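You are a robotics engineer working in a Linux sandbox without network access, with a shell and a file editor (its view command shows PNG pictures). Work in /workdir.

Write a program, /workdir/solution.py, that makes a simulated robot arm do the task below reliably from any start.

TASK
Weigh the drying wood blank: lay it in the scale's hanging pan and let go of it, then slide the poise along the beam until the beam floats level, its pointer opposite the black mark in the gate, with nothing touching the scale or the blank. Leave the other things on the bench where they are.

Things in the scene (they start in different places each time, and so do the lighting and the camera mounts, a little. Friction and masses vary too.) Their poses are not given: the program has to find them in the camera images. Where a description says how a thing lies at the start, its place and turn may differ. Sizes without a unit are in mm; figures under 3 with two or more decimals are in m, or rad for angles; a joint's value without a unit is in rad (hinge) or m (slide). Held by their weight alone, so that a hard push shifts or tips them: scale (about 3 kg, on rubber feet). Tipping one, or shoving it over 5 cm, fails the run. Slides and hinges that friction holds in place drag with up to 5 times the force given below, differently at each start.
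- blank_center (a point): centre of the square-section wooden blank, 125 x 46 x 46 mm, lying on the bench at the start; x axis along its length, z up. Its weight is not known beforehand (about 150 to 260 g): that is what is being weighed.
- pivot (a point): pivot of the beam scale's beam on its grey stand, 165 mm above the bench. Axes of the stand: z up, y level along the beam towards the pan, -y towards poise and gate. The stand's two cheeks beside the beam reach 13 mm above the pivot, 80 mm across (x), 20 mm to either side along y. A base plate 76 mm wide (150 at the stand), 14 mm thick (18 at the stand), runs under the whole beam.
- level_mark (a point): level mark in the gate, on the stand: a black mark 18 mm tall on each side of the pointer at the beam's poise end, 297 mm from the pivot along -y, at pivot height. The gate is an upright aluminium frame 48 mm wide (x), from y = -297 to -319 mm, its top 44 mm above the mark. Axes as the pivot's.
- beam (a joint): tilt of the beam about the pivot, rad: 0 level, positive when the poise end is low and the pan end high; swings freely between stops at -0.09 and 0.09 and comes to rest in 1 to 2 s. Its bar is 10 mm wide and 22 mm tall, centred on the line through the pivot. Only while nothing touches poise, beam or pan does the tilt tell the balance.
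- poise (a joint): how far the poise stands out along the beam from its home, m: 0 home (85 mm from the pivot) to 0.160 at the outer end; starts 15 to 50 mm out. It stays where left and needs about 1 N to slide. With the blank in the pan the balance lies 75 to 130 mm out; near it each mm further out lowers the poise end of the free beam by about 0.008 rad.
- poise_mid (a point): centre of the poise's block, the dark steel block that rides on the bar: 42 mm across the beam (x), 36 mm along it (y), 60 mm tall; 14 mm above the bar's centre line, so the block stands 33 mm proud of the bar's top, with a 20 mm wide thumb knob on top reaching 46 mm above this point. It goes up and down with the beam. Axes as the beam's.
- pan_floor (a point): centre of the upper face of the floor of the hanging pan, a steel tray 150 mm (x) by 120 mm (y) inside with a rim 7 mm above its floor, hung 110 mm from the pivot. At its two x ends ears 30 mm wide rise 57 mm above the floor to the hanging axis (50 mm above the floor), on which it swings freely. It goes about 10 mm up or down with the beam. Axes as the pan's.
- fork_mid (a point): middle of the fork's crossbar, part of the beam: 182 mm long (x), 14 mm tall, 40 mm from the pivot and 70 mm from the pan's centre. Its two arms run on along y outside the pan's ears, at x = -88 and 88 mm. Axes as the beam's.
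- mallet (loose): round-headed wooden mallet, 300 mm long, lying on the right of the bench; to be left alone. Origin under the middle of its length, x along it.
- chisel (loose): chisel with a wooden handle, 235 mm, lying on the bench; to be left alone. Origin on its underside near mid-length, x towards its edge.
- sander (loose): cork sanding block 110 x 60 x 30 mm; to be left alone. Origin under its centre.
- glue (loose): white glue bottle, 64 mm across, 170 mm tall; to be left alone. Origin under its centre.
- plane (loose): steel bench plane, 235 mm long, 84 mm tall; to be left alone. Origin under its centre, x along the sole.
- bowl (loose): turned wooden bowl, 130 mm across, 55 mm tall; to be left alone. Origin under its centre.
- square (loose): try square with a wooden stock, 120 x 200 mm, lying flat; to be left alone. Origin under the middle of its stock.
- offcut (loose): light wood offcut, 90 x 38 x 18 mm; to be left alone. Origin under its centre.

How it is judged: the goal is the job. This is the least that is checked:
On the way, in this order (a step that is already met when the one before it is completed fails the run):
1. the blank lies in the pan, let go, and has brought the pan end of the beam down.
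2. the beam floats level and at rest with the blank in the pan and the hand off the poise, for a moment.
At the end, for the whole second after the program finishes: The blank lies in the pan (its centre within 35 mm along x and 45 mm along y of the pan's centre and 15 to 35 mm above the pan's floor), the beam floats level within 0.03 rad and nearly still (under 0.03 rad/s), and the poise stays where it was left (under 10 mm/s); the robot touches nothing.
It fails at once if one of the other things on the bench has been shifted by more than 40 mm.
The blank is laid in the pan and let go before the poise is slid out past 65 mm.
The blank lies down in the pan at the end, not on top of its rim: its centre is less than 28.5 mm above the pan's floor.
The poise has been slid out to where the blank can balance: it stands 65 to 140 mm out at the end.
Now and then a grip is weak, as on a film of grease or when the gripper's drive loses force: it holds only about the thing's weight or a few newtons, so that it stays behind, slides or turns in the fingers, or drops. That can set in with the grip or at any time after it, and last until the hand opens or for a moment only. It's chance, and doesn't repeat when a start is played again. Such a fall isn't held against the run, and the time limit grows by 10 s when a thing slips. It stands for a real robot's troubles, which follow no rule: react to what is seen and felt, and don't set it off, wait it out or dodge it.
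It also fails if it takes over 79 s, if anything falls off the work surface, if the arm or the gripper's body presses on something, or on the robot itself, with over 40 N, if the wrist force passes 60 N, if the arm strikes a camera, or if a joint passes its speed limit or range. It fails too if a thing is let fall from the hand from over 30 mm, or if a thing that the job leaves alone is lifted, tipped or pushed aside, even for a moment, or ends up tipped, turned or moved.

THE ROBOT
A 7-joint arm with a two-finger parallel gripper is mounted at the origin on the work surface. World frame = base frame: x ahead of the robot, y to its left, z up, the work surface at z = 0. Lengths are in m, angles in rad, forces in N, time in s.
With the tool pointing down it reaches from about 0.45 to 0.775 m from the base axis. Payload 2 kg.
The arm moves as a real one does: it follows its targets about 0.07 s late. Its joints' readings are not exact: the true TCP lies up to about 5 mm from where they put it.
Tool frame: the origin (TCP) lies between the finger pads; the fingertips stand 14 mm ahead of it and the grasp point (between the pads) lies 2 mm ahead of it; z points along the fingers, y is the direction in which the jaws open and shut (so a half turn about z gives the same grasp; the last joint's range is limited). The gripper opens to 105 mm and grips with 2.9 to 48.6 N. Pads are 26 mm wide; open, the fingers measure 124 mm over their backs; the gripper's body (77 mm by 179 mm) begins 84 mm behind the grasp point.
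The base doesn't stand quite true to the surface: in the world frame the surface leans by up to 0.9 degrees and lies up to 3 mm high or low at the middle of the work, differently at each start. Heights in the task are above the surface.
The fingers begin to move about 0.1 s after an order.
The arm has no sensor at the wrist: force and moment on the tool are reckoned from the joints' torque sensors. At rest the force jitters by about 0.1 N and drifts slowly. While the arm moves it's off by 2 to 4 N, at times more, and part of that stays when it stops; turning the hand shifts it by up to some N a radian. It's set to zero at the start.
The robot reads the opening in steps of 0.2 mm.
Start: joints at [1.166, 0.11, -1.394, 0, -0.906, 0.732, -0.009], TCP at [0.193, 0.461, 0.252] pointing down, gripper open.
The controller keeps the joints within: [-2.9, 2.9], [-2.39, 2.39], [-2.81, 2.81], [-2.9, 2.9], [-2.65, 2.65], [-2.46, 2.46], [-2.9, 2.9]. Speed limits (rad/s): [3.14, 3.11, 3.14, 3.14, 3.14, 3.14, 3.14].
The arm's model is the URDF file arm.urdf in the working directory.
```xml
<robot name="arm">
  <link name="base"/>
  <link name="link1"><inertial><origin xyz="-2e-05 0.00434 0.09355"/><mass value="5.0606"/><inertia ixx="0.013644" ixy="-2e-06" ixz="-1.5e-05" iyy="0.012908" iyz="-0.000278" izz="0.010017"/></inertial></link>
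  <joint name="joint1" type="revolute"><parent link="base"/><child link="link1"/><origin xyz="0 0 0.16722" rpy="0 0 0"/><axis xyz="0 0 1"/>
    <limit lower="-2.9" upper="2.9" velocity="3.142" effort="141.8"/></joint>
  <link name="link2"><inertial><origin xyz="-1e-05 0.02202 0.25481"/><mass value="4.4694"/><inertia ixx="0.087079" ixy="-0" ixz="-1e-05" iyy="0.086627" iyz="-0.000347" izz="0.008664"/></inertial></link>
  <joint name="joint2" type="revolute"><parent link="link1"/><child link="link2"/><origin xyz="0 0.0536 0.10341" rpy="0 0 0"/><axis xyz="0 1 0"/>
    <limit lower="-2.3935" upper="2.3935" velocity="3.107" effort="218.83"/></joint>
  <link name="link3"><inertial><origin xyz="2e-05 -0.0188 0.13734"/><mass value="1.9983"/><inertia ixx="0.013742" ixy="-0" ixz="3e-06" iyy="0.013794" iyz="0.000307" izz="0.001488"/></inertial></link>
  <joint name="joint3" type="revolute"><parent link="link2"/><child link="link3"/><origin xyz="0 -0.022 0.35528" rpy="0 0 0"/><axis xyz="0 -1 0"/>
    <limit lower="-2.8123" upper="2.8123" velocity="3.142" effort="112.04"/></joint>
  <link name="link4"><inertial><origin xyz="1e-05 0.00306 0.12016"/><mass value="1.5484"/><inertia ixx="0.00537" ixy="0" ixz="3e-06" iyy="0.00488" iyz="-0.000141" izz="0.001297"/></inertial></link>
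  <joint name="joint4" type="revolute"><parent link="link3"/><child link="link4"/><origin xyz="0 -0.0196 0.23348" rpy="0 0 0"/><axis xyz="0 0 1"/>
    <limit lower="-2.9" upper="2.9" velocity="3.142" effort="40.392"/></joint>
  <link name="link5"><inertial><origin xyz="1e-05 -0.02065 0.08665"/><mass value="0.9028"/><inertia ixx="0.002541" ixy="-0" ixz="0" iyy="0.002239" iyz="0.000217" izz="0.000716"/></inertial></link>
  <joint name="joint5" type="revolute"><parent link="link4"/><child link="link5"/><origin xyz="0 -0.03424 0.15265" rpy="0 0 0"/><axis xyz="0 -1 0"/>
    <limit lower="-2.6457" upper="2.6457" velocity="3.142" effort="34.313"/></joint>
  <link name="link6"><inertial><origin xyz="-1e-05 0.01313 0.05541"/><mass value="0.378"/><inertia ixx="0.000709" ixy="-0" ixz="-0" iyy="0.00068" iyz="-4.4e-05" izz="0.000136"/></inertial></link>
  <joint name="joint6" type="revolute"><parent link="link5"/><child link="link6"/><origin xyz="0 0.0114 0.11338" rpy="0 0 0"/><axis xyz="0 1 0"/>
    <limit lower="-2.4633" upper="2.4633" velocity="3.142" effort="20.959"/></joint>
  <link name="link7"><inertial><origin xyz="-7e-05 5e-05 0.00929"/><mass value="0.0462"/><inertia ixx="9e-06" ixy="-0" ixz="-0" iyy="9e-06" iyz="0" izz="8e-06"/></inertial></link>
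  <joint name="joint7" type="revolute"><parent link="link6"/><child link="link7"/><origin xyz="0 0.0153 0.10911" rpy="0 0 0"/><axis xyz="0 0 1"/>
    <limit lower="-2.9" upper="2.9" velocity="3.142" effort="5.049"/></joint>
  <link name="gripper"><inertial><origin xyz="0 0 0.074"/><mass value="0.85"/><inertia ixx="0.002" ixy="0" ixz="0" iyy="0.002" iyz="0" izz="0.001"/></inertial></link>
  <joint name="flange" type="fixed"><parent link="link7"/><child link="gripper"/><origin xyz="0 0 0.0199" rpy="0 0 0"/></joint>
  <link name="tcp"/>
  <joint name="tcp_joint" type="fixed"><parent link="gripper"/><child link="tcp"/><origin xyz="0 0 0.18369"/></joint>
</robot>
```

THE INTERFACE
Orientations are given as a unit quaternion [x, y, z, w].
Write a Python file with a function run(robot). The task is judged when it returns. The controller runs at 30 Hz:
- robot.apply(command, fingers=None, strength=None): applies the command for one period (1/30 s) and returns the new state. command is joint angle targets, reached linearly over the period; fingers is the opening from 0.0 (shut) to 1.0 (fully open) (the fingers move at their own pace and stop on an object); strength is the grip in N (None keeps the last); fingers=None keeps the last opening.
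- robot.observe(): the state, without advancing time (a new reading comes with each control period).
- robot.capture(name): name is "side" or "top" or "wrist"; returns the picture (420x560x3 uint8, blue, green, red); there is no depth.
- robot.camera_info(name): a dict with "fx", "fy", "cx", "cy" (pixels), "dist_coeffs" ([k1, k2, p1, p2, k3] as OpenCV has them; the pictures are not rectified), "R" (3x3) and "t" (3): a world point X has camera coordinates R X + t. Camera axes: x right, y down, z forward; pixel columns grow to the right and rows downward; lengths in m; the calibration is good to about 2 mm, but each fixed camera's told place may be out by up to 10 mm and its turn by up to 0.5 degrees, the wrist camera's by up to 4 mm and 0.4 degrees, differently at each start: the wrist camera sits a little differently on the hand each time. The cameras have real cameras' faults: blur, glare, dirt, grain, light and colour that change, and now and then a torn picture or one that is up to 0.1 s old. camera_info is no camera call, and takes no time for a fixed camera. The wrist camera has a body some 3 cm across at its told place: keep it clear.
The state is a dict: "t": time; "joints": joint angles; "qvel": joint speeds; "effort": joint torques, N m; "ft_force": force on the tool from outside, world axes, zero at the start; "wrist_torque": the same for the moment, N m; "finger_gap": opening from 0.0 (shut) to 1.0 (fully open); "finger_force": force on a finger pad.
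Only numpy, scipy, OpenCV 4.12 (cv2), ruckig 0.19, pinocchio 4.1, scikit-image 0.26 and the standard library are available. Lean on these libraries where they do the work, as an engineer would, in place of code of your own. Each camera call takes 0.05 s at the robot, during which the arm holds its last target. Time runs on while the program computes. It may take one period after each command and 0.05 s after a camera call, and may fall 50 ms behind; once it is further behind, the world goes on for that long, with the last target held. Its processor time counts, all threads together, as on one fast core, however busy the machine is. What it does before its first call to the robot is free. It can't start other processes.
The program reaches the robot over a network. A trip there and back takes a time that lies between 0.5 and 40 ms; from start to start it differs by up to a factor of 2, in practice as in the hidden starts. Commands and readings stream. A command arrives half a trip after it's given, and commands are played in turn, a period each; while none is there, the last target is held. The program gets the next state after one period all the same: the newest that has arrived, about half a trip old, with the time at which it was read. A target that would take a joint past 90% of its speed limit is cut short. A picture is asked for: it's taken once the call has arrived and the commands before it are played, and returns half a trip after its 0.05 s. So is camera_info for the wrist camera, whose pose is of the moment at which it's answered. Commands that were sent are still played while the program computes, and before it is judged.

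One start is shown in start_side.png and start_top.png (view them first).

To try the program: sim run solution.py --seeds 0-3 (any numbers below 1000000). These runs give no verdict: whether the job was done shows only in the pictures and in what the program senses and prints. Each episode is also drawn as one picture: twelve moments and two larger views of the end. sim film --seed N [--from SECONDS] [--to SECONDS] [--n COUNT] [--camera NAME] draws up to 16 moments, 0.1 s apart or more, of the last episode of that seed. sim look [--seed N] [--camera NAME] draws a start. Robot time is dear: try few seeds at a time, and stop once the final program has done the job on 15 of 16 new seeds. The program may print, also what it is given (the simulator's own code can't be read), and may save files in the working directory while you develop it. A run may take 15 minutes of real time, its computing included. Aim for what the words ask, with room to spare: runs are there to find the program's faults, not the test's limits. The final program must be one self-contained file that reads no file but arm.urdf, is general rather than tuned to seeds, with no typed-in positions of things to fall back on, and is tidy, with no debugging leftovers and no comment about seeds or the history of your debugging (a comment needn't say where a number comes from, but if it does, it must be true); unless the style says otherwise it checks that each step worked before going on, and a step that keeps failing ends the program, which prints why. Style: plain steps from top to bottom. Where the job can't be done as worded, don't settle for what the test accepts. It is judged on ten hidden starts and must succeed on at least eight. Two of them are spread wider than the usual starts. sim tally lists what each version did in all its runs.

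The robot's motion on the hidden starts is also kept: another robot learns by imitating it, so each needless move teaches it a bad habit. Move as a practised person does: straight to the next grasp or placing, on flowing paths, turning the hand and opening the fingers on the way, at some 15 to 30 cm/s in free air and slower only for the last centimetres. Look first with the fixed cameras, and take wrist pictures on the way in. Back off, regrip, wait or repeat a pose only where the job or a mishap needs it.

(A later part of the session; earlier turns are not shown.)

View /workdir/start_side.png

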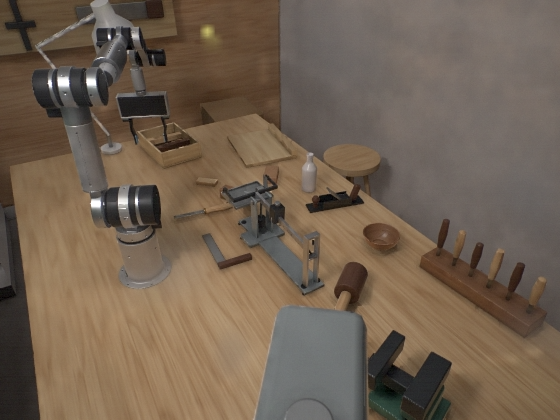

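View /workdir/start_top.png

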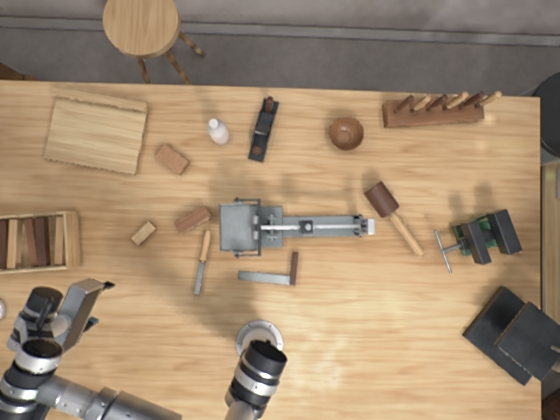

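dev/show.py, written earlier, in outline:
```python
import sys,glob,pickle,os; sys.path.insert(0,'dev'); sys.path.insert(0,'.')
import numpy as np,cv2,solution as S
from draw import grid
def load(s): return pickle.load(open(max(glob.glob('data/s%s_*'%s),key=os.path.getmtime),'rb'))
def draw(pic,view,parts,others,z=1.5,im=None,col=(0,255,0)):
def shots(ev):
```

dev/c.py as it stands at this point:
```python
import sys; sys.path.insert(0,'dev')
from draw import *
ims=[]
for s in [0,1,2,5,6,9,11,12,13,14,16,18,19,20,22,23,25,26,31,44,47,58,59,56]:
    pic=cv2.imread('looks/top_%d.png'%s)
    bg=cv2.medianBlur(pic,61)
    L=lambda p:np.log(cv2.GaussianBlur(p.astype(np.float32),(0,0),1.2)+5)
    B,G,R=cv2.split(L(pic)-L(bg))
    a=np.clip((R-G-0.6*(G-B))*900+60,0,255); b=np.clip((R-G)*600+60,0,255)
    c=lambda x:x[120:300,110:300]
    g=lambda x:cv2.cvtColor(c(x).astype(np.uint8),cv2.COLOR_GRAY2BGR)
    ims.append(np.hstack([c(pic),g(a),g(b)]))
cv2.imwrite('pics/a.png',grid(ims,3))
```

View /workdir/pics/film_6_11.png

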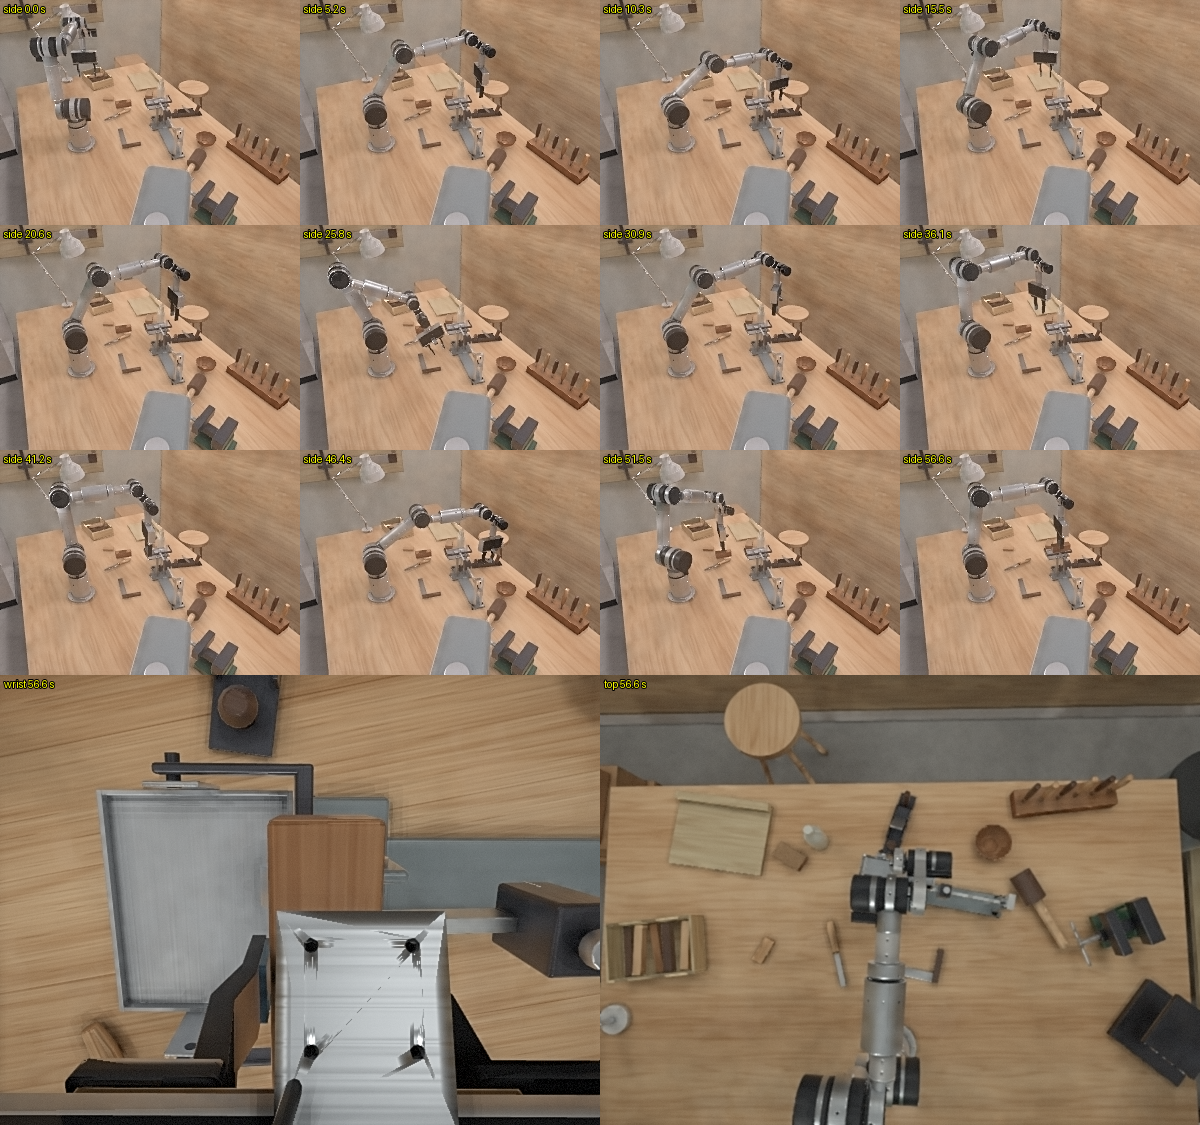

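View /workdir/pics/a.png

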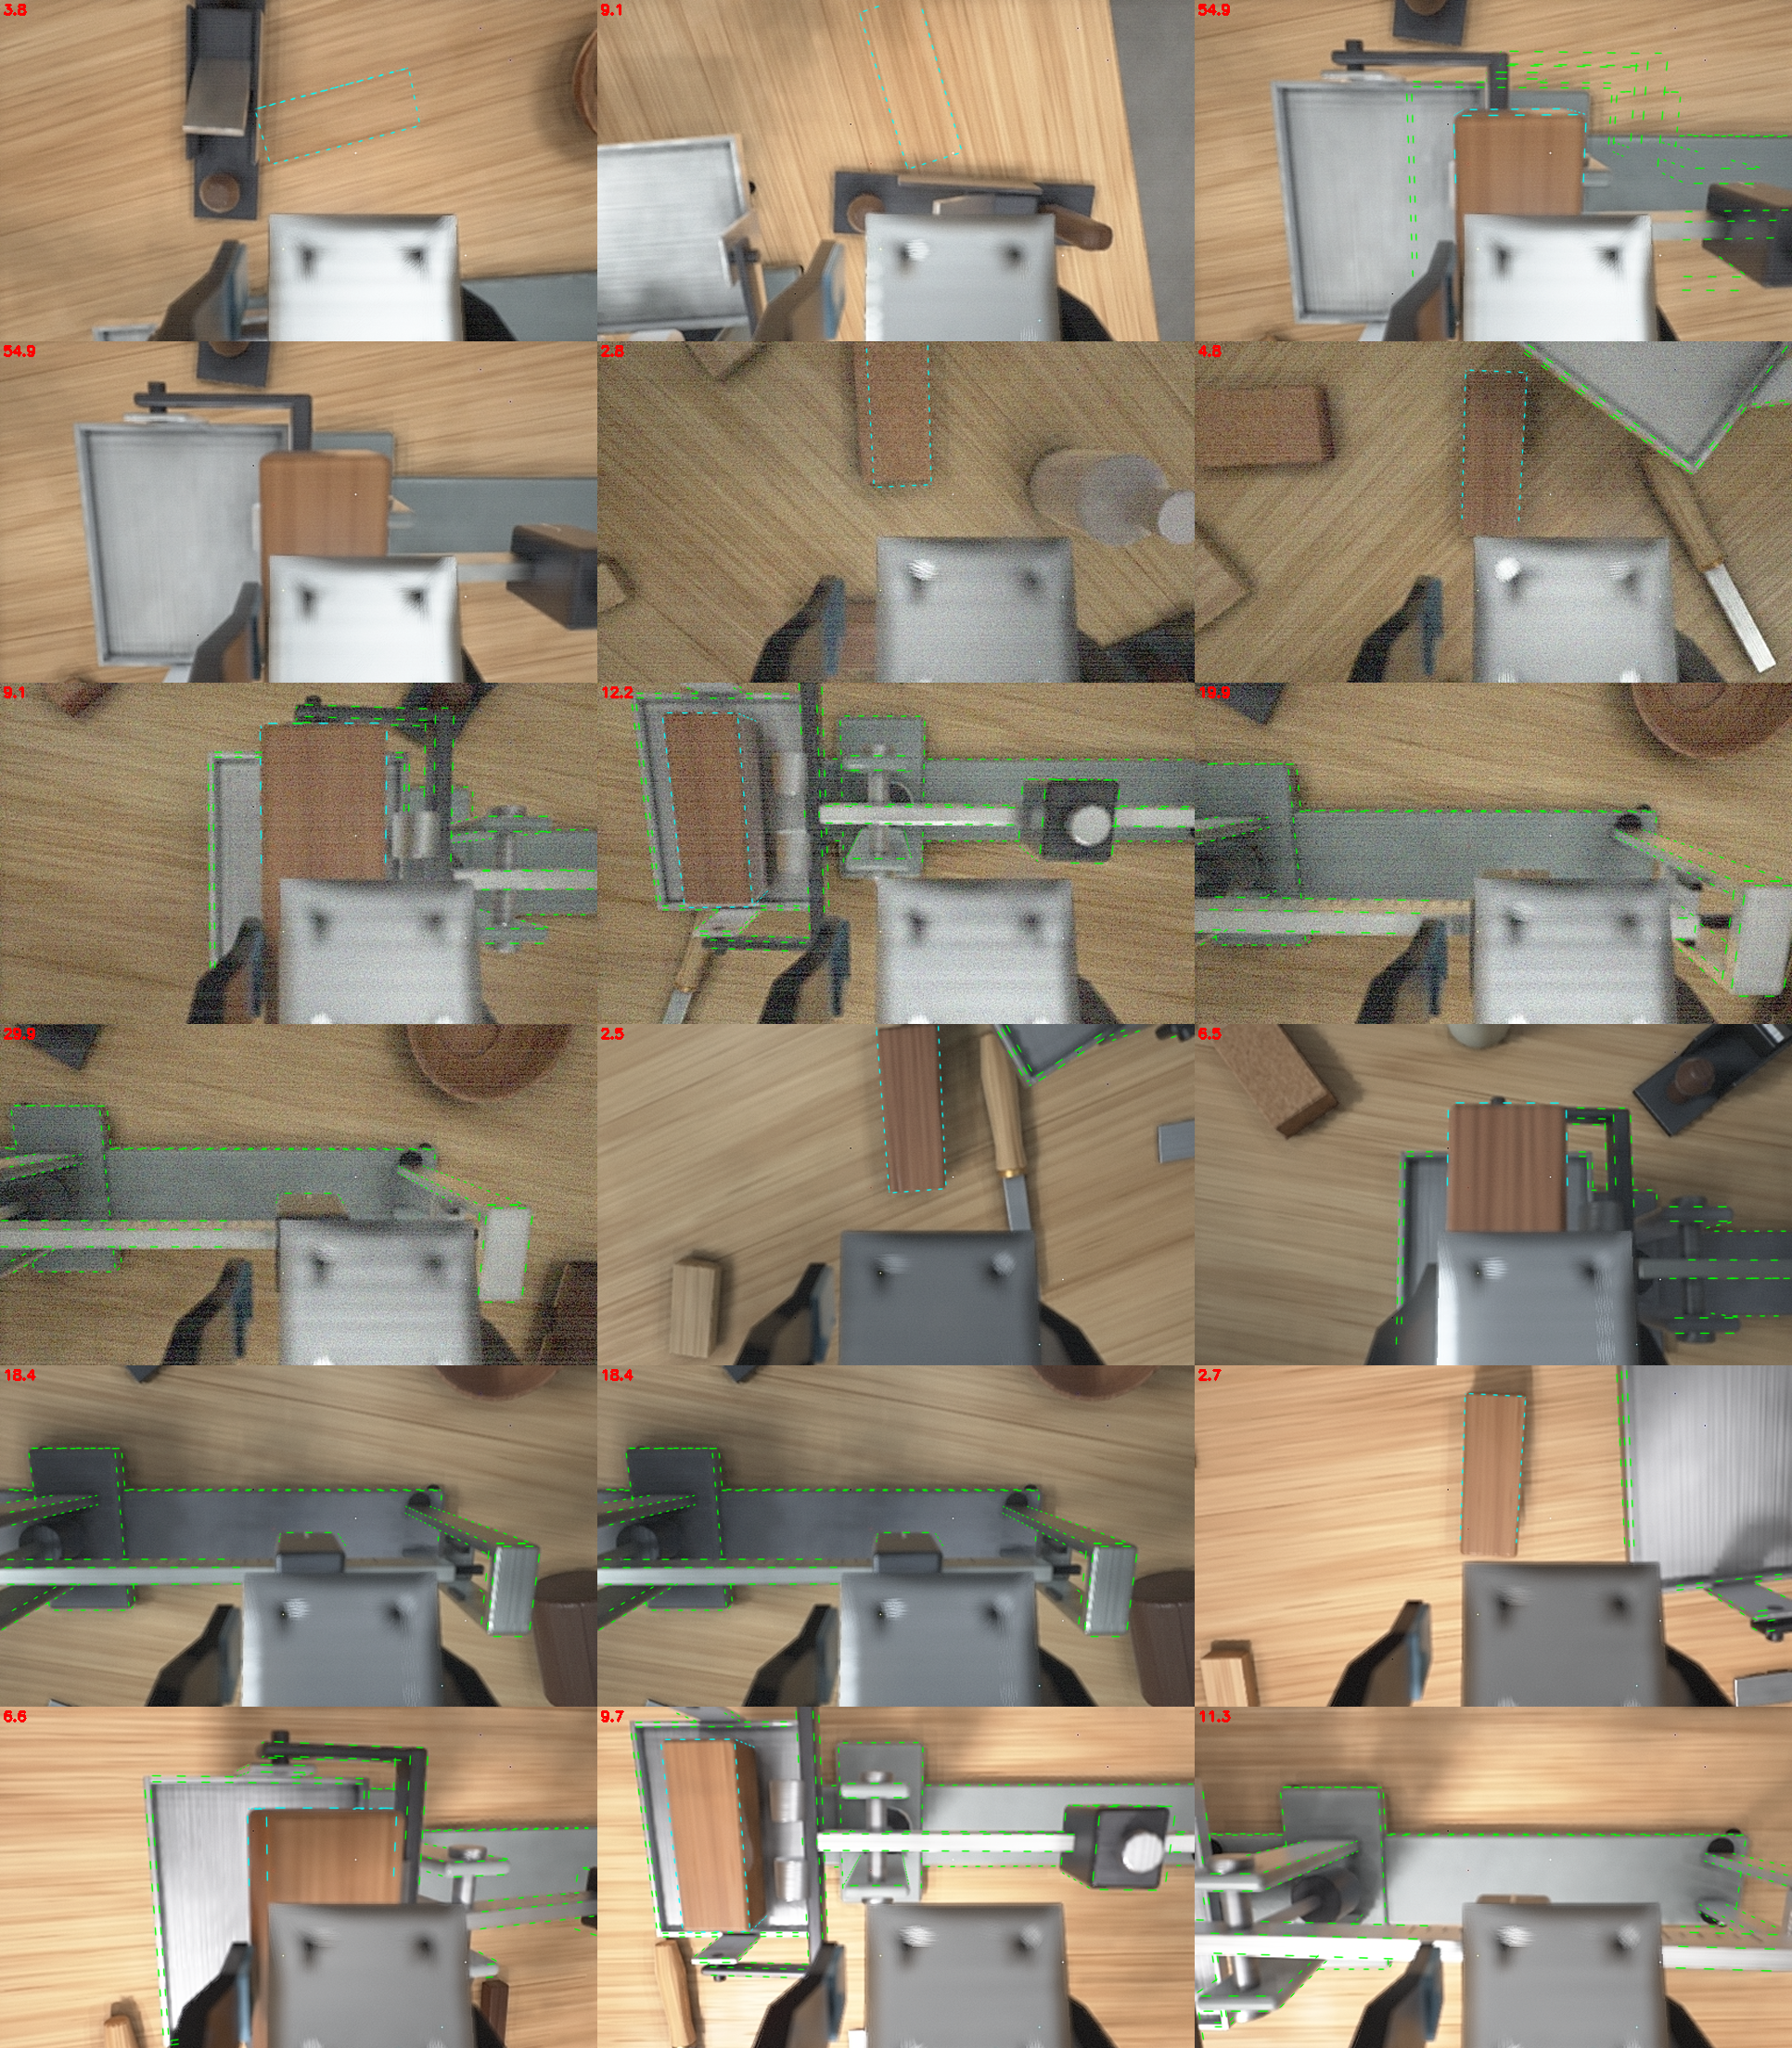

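```bash
cd /workdir; python3 - <<'E'
import sys; sys.path.insert(0,'dev')
from show import *
ims=[]
for s,I in [(4,[9,10,11]),(4,[17,18,19]),(4,[25,26,27]),(50,[10,11,12]),(50,[26,27,28]),(1,[9,10,11]),(1,[17,18,19]),(106,[9,10,11]),(106,[17,18,19]),(106,[33,34,35])]:
    sh=shots(load(s)); pic=np.mean([sh[i]['pic'] for i in I],axis=0).astype(np.uint8)
    o=sh[I[-1]]; e=o['fits'][-1]; P=lambda L:[(getattr(S,n),T) for n,T in L]
    im=draw(pic,o['view'],P(e[5]),[],3)
    im=np.hstack([im[480:840,:750],im[480:840,1200:]]).copy(); cv2.putText(im,'%d %.3f s=%.3f'%(s,*e[4][0][6:]),(3,20),0,.7,(0,0,255),2); ims.append(cv2.resize(im,None,fx=.8,fy=.8,interpolation=cv2.INTER_AREA))
cv2.imwrite('pics/a.png',grid(ims,2))
E
```

View /workdir/pics/a.png

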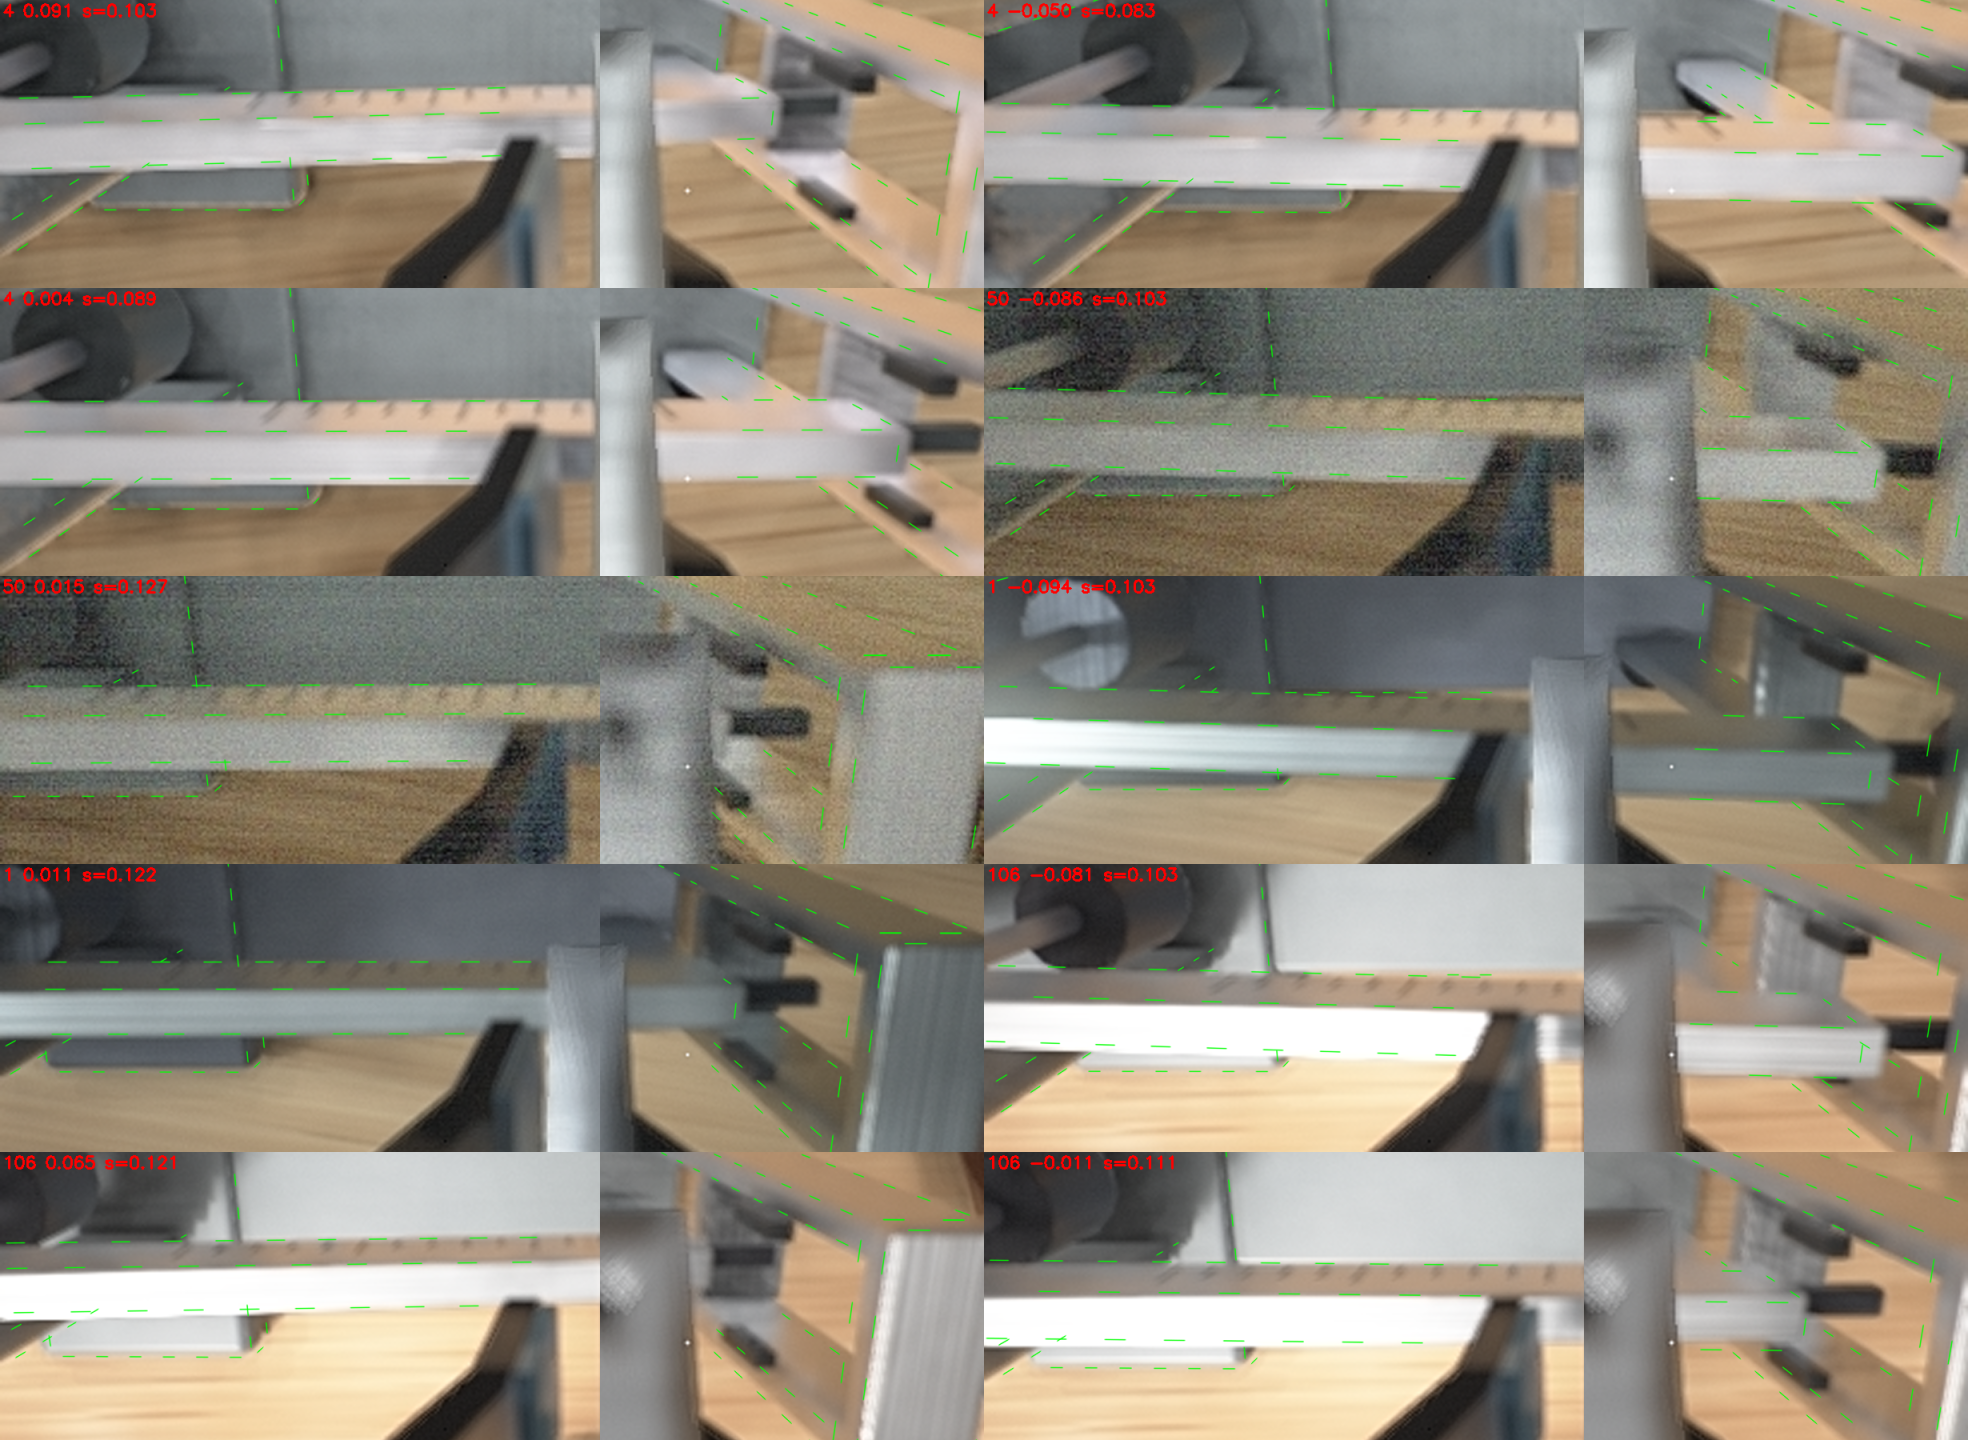

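```bash
cd /workdir; cat > dev/calib.py <<'E'
import sys; sys.path.insert(0,'dev')
from show import *
import itertools
np.set_printoptions(precision=4,suppress=True,linewidth=170)
GAM=float(sys.argv[1])
D0=dict(bw=(38,.3),bend=(-330,2),bz0=(3,2),bb=(1.5,1),bfront=(120,10),cw=(75,.3),cy=(38,2),cb=(2,1),ch0=(26,2),ch1=(34,2),chy=(20,.3),chb=(1.2,1),
 g0=(16,2),gz=(201,3),gb=(1,1),m0=(11,3),m1=(16,3),my0=(-303,3),my1=(-297,2),
 rw=(5,.3),rh=(11,.3),rend=(-289,2),rfront=(35,2),rb=(.7,1),x0=(35,2),x1=(45,2),xb=(1.2,1),a0=(85,2),a1=(91,1),aend=(118,3),az=(5,2),ab=(.8,1),
 pw=(2,1),ph=(2,1),pend=(-314,3),pb=(2,1),rimx=(78,1),rimy=(63,1),rz=(-3,1.5),rimb=(.4,.4),e0=(78,2),e1=(81,2),eb=(.4,.4),kb=(2,2))
names=list(D0); d0=np.array([D0[k][0] for k in names],float); ds=np.array([D0[k][1] for k in names],float)
def rows(v):
    d=type('D',(),dict(zip(names,v))); pr=S.pair
    return dict(STAND=[(-d.bw,d.bw,d.bend,-d.cy,d.bz0,14,d.bb),(-d.bw,d.bw,d.cy,d.bfront,d.bz0,14,d.bb),(-d.cw,d.cw,-d.cy,d.cy,d.bz0,18,d.cb),*pr(d.ch0,d.ch1,-d.chy,d.chy,18,178,d.chb),
      *pr(d.g0,24,-319,-297,14,d.gz,d.gb),(-24,24,-319,-297,d.gz,209,d.gb),*pr(d.m0,d.m1,d.my0,d.my1,156,174,.3)],
     BEAM=[(-d.rw,d.rw,d.rend,d.rfront,-d.rh,d.rh,d.rb),(-91,91,d.x0,d.x1,-7,7,d.xb),*pr(d.a0,d.a1,d.x1,d.aend,-d.az,d.az,d.ab),(-d.pw,d.pw,d.pend,d.rend,-d.ph,d.ph,.3)],
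     POISE=[(-21,21,-18,18,-30,30,d.pb)],
     PAN=[*pr(75,d.rimx,-d.rimy,d.rimy,d.rz,7,d.rimb),(-75,75,60,d.rimy,d.rz,7,d.rimb),(-75,75,-d.rimy,-60,d.rz,7,d.rimb),*pr(d.e0,d.e1,-15,15,7,57,d.eb)],
     BLANK=[(-62.5,62.5,-23,23,-23,23,d.kb)])
BL={k:getattr(S,k).boxes[n:] for k,n in dict(STAND=8,BEAM=4,POISE=1,PAN=6,BLANK=1).items()}
R0=rows(d0)
class P:
    def __init__(s,k,R):
        B=S.boxes([r[:6] for r in R]); B0=S.boxes([r[:6] for r in R0[k]]); s.boxes=np.vstack([B,BL[k]]); pcs=[]
        for box,b0,r in zip(B,B0,R):
          for axis in range(3):
            a,b=(axis+1)%3,(axis+2)%3; L=box[axis,1]-box[axis,0]; n=int((b0[axis,1]-b0[axis,0])/.010+.5); bev=max(r[6],.05)/1000
            for i,j,kk in np.ndindex(2,2,n):
                mid,half,fa,fb=pc=np.zeros((4,3)); mid[[axis,a,b]]=box[axis,0]+(kk+.5)*L/n,box[a,i],box[b,j]; half[axis]=.35*L/n; fa[a],fb[b]=bev*(2*i-1),bev*(2*j-1); pcs.append(pc)
        s.mids,s.halves,s.faces_a,s.faces_b=np.reshape(pcs,(-1,4,3)).transpose(1,0,2)
def build(v): return {k:P(k,R) for k,R in rows(v).items()}
def parts(M,o,p):
    if o['kind']=='blank': return [(M['BLANK'],S.frame(p))]
    return [(M[k],T) for k,(_,T) in zip(['STAND','BEAM','POISE','PAN'],S.scale_parts(p))]
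def pts(view,ps,keep):
    m=S.gather(ps,'mids')[keep]; fa,fb=(S.gather(ps,n,0)[keep] for n in('faces_a','faces_b'))
    a,b=(((view.eye-m)*f).sum(1,keepdims=True) for f in(fa,fb)); ol=a*b<0
    a,b=np.where(ol,abs(a),1),np.where(ol,abs(b),1)
    return view.project(m-fa-fb+(b*fa+a*fb)/np.hypot(a,b)),ol[:,0]
obs=[]
def addobs(pic,view,p,others,tilt=None,kind='scale',tag=''):
    p=p.copy(); sp=np.array([.004,.004,.004,.02,.01,.01,.02,.004][:len(p)])
    if tilt is not None: p[6]=tilt; sp[6]=.0005
    view.log=view.image; view.lin=cv2.GaussianBlur((np.float32(pic)/255)**GAM,(0,0),.9) if GAM else view.image
    obs.append(dict(view=view,pic=pic,p=p,p0=p.copy(),sp=sp,others=others,kind=kind,tag=tag))
for s in (4,1,50,106):
    sh=shots(load(s)); k0=[i for i,o in enumerate(sh) if any(e[1]=='held' for e in o['fits'])][0]
    PP=lambda L:[(getattr(S,n),T) for n,T in L]
    for i,t in [(k0,.09),(k0+1,-.09),(k0+2,-.09)]+[(j,None) for j in range(k0+10,len(sh),8)]+([(len(sh)-1,None)] if s!=4 else []):
        e=[e for e in sh[i]['fits'] if e[1]=='scale_parts'][0]
        pic=sh[i]['pic'] if t is not None or i==len(sh)-1 else np.mean([sh[j]['pic'] for j in(i-2,i-1,i)],axis=0)
        addobs(pic,S.View(pic,sh[i]['info'],sh[i]['view'].fingers),e[4][0],PP(e[6]),t,tag='%d/%d'%(s,i))
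    for i in(k0-1,k0+1):
        e=[e for e in sh[i]['fits'] if e[1]=='blank_parts'][0]; addobs(sh[i]['pic'],S.View(sh[i]['pic'],sh[i]['info'],sh[i]['view'].fingers),e[4][0],PP(e[6]),kind='blank',tag='%d/%db'%(s,i))
for k,e in enumerate(pickle.load(open('data/p1.pkl','rb'))):
    if k==0: continue
    v=S.View(e['im'],e['c'],(S.finger_boxes(.105),S.forward(e['s']['joints'])))
    p=S.fit(v,S.scale_parts,[.536,.0125,0,.183,.018,.004,.09,.027],[.003,.003,.002,.008,.005,.005,.001,.001],rounds=3)[0]
    addobs(e['im'],v,p,[],.09,tag='p%d'%k)
d=d0.copy(); nd=len(d)
for it,blur in enumerate([2.5,2.5,2,1.5,1.2,1,1,1]):
    M=build(d); Ms=[build(d+.05*np.eye(nd)[i]) for i in range(nd)]
    H=np.diag(1/ds**2); g=(d0-d)/ds**2; back=[]; tot=0;n=0;ss=0
    for o in obs:
        v=o['view']; ps=parts(M,o,o['p']); m=S.gather(ps,'mids'); uv=v.project(m); al=v.project(m+S.gather(ps,'halves',0))-uv; sz=np.linalg.norm(al,axis=1)
        keep=np.flatnonzero(v.shows(*uv.T)&(sz>.6)); f=(S.gather(ps,'faces_a',0)+S.gather(ps,'faces_b',0))[keep]
        keep=keep[~v.hidden(m[keep]+2e-4*f/np.linalg.norm(f,axis=1)[:,None],ps+o['others'])]
        uv,ol=pts(v,ps,keep); al=al[keep]; nr=al[:,::-1]*(1,-1)/sz[keep,None]
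        R=7; line=uv[:,None]+np.arange(-R-2,R+3)[:,None]*nr[:,None]
        def prof(im):
            pf=sum(cv2.remap(im,np.float32(line+k*al[:,None]),None,cv2.INTER_LINEAR,borderMode=cv2.BORDER_REPLICATE) for k in(-1,-.5,0,.5,1))/5
            sl=pf[:,2:]-pf[:,:-2]; sh_=sl.mean(2,keepdims=True); return np.sqrt(sh_[...,0]**2+3*((sl-sh_)**2).sum(2))
        ed=prof(v.lin); el=prof(v.log)[:,1:-1]
        l,mi,r=ed[:,:-2],ed[:,1:-1],ed[:,2:]; pk=(mi>l)&(mi>=r)&v.shows(line[:,2:-2,0],line[:,2:-2,1])
        off=pk*(np.arange(-R,R+1)+.5*(r-l)/np.maximum(2*mi-l-r,1e-6)); st=pk*el**2/(el**2+.1**2)*np.where(ol,1,.5)[:,None]
        w=st*np.exp(-.5*off**2/blur**2); tot+=w.max(1).sum(); n+=len(w); w/=w.sum(1,keepdims=True)+.3; W=w.sum(1)/(4*blur**2); r=(w*off).sum(1)/(4*blur**2)
        Jd=np.array([((pts(v,parts(Mi,o,o['p']),keep)[0]-uv)*nr).sum(1)/.05 for Mi in Ms]).T
        Jp=np.array([((pts(v,parts(M,o,o['p']+1e-5*e),keep)[0]-uv)*nr).sum(1)/1e-5 for e in np.eye(len(o['p']))]).T
        A=Jp.T@(W[:,None]*Jp)+np.diag(1/o['sp']**2); B=Jp.T@(W[:,None]*Jd); b=Jp.T@r+(o['p0']-o['p'])/o['sp']**2
        H+=Jd.T@(W[:,None]*Jd)-B.T@np.linalg.solve(A,B); g+=Jd.T@r-B.T@np.linalg.solve(A,b); back.append((A,B,b))
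    dd=np.linalg.solve(H,g); d+=dd
    for o,(A,B,b) in zip(obs,back): o['p']+=np.linalg.solve(A,b-B@dd)
print('gamma',GAM,'support',tot/n)
print(' '.join('%s=%.1f'%x for x in zip(names,d)))
if len(sys.argv)>2:
    for o in obs: print(o['tag'],o['p'])
    M=build(d)
    cv2.imwrite('pics/a.png',grid([draw(np.uint8(o['pic']),o['view'],parts(M,o,o['p']),o['others'],1.75)[:480] for o in obs if o['tag'] in('4/1','4/2','4/27','1/11','1/20','106/11','p5','p10')],2))
E
export OMP_NUM_THREADS=1; (python3 dev/calib.py 0 > c0.txt & python3 dev/calib.py 1 v > c1.txt & python3 dev/calib.py 2.2 > c2.txt & wait); cat c0.txt c2.txt c1.txt
```

View /workdir/pics/a.png

```text
gamma 0.0 support 0.4445884030481376
bw=37.4 bend=-332.2 bz0=5.5 bb=-0.6 bfront=120.0 cw=74.7 cy=39.8 cb=3.5 ch0=25.7 ch1=34.2 chy=19.8 chb=1.8 g0=16.1 gz=201.8 gb=1.6 m0=11.9 m1=15.6 my0=-302.0 my1=-296.3 rw=5.2 rh=11.7 rend=-290.2 rfront=34.9 rb=0.3 x0=35.2 x1=44.4 xb=1.2 a0=85.6 a1=91.1 aend=119.5 az=6.5 ab=0.9 pw=3.1 ph=0.6 pend=-314.0 pb=2.9 rimx=78.4 rimy=63.4 rz=-3.2 rimb=0.1 e0=78.6 e1=81.8 eb=0.4 kb=2.8
gamma 2.2 support 0.4255232845874112
bw=37.0 bend=-332.6 bz0=11.6 bb=0.7 bfront=120.0 cw=74.6 cy=39.0 cb=3.7 ch0=25.9 ch1=34.2 chy=19.7 chb=1.5 g0=16.1 gz=201.5 gb=1.8 m0=11.6 m1=15.6 my0=-302.1 my1=-297.0 rw=5.0 rh=11.8 rend=-289.7 rfront=34.2 rb=0.3 x0=34.8 x1=44.7 xb=1.5 a0=85.1 a1=91.2 aend=119.5 az=6.9 ab=1.1 pw=3.6 ph=0.5 pend=-314.0 pb=2.3 rimx=78.4 rimy=63.1 rz=-3.6 rimb=0.3 e0=78.6 e1=81.6 eb=0.4 kb=3.0
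gamma 1.0 support 0.4440608099773827
bw=37.2 bend=-332.3 bz0=8.2 bb=-0.2 bfront=120.0 cw=74.7 cy=39.5 cb=3.8 ch0=25.8 ch1=34.3 chy=19.7 chb=1.7 g0=16.1 gz=201.6 gb=1.7 m0=11.7 m1=15.6 my0=-302.0 my1=-296.6 rw=5.1 rh=11.8 rend=-290.0 rfront=34.6 rb=0.4 x0=35.1 x1=44.5 xb=1.3 a0=85.4 a1=91.1 aend=119.5 az=6.6 ab=1.0 pw=3.4 ph=0.5 pend=-314.0 pb=2.7 rimx=78.4 rimy=63.3 rz=-3.4 rimb=0.1 e0=78.6 e1=81.6 eb=0.4 kb=2.9
4/1 [ 0.4241  0.0221  0.0009 -0.1077  0.0216  0.      0.09    0.0382]
4/2 [ 0.4239  0.0239  0.0005 -0.1067  0.0187  0.0001 -0.09    0.039 ]
4/3 [ 0.4255  0.0246  0.0026 -0.1074  0.0179  0.0021 -0.09    0.0385]
4/11 [ 0.4261  0.025   0.0026 -0.1064  0.0133 -0.0003  0.0951  0.1026]
4/19 [ 0.4257  0.0247  0.0024 -0.1079  0.017   0.0003 -0.0351  0.0832]
4/27 [ 0.4261  0.0248  0.0022 -0.107   0.0142 -0.001   0.01    0.0894]
4/0b [ 0.5049  0.347   0.02    0.3338 -0.0005  0.0001]
4/2b [ 0.4364  0.1324  0.1302 -0.1086  0.0179  0.0355]
1/1 [ 0.5361  0.0119 -0.002   0.1813  0.0185  0.0048  0.09    0.0265]
1/2 [ 0.5356  0.0125  0.0005  0.1847  0.0199  0.0008 -0.09    0.0267]
1/3 [ 0.537   0.0136  0.0025  0.1832  0.0187  0.0063 -0.09    0.0284]
1/11 [ 0.5373  0.014   0.0023  0.1845  0.0173  0.0055 -0.0906  0.1025]
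1/19 [0.5371 0.0133 0.0023 0.184  0.0192 0.0033 0.0163 0.1219]
1/20 [0.5367 0.0141 0.0035 0.1849 0.0192 0.002  0.0102 0.1187]
1/0b [ 0.4447  0.2321  0.0202  2.8224 -0.0005  0.0002]
1/2b [0.5167 0.1209 0.1296 0.1684 0.0273 0.0414]
50/3 [ 0.5465 -0.0059 -0.0014  0.1878  0.0179  0.0093  0.09    0.0239]
50/4 [ 0.5482 -0.0051 -0.0005  0.1871  0.0149  0.009  -0.09    0.0235]
50/5 [ 0.55   -0.003   0.0021  0.1868  0.0129  0.0187 -0.09    0.0223]
50/13 [ 0.5505 -0.0024  0.0026  0.1886  0.0117  0.0139 -0.0869  0.1025]
50/21 [ 0.551  -0.0035  0.0019  0.1871  0.0112  0.0116 -0.0518  0.1218]
50/29 [ 0.5514 -0.0026  0.0035  0.188   0.01    0.0138  0.003   0.1274]
50/37 [ 0.5513 -0.003   0.002   0.1872  0.011   0.0122 -0.0081  0.1255]
50/45 [ 0.5514 -0.0024  0.0038  0.1881  0.0103  0.0137 -0.0087  0.1292]
50/46 [ 0.5506 -0.0026  0.0031  0.1876  0.0123  0.0128 -0.0016  0.1292]
50/2b [0.5273 0.2288 0.0244 2.3146 0.0007 0.0001]
50/4b [0.5282 0.1022 0.1309 0.1941 0.0108 0.033 ]
106/1 [ 0.5548 -0.0252  0.0026 -0.0168  0.0025  0.0113  0.09    0.0404]
106/2 [ 0.5554 -0.0232  0.0016 -0.0129  0.0001  0.0121 -0.09    0.0501]
106/3 [ 0.558  -0.0224  0.0047 -0.0139 -0.0039  0.0145 -0.09    0.0511]
106/11 [ 0.5585 -0.0223  0.0052 -0.0136 -0.0043  0.0143 -0.0759  0.1025]
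106/19 [ 0.5581 -0.0234  0.0039 -0.0156  0.0016  0.0095  0.0682  0.1213]
106/27 [ 0.5583 -0.0234  0.0037 -0.0139 -0.0043  0.0121  0.029   0.1131]
106/35 [ 0.5583 -0.0235  0.0037 -0.0149 -0.0024  0.0122  0.0045  0.1107]
106/36 [ 0.5581 -0.0219  0.0058 -0.0138 -0.002   0.0132  0.009   0.1118]
106/0b [0.5599 0.2245 0.019  2.9606 0.0005 0.0003]
106/2b [ 0.5558  0.0865  0.1315 -0.0157  0.0011  0.0154]
p1 [ 0.5354  0.0123 -0.0002  0.184   0.0201  0.0047  0.09    0.027 ]
p2 [0.536  0.0119 0.0009 0.1827 0.0192 0.0093 0.09   0.027 ]
p3 [0.5351 0.0142 0.0007 0.1837 0.0191 0.0107 0.09   0.0262]
p4 [0.5369 0.0138 0.0026 0.1835 0.0164 0.0088 0.09   0.0258]
p5 [0.5368 0.0147 0.0022 0.1842 0.0183 0.0082 0.09   0.026 ]
p6 [0.5377 0.0129 0.004  0.1854 0.0155 0.0004 0.09   0.0257]
p7 [0.5374 0.0138 0.0033 0.1829 0.0175 0.0107 0.09   0.0269]
p8 [ 0.5366  0.0125 -0.0006  0.1852  0.0196  0.0076  0.09    0.0251]
p9 [0.5377 0.0141 0.0012 0.1861 0.0157 0.0011 0.09   0.0268]
p10 [ 0.536   0.0131 -0.0001  0.1787  0.0197  0.0028  0.09    0.0272]
p11 [0.5375 0.014  0.0044 0.1889 0.0138 0.0086 0.09   0.0263]
```

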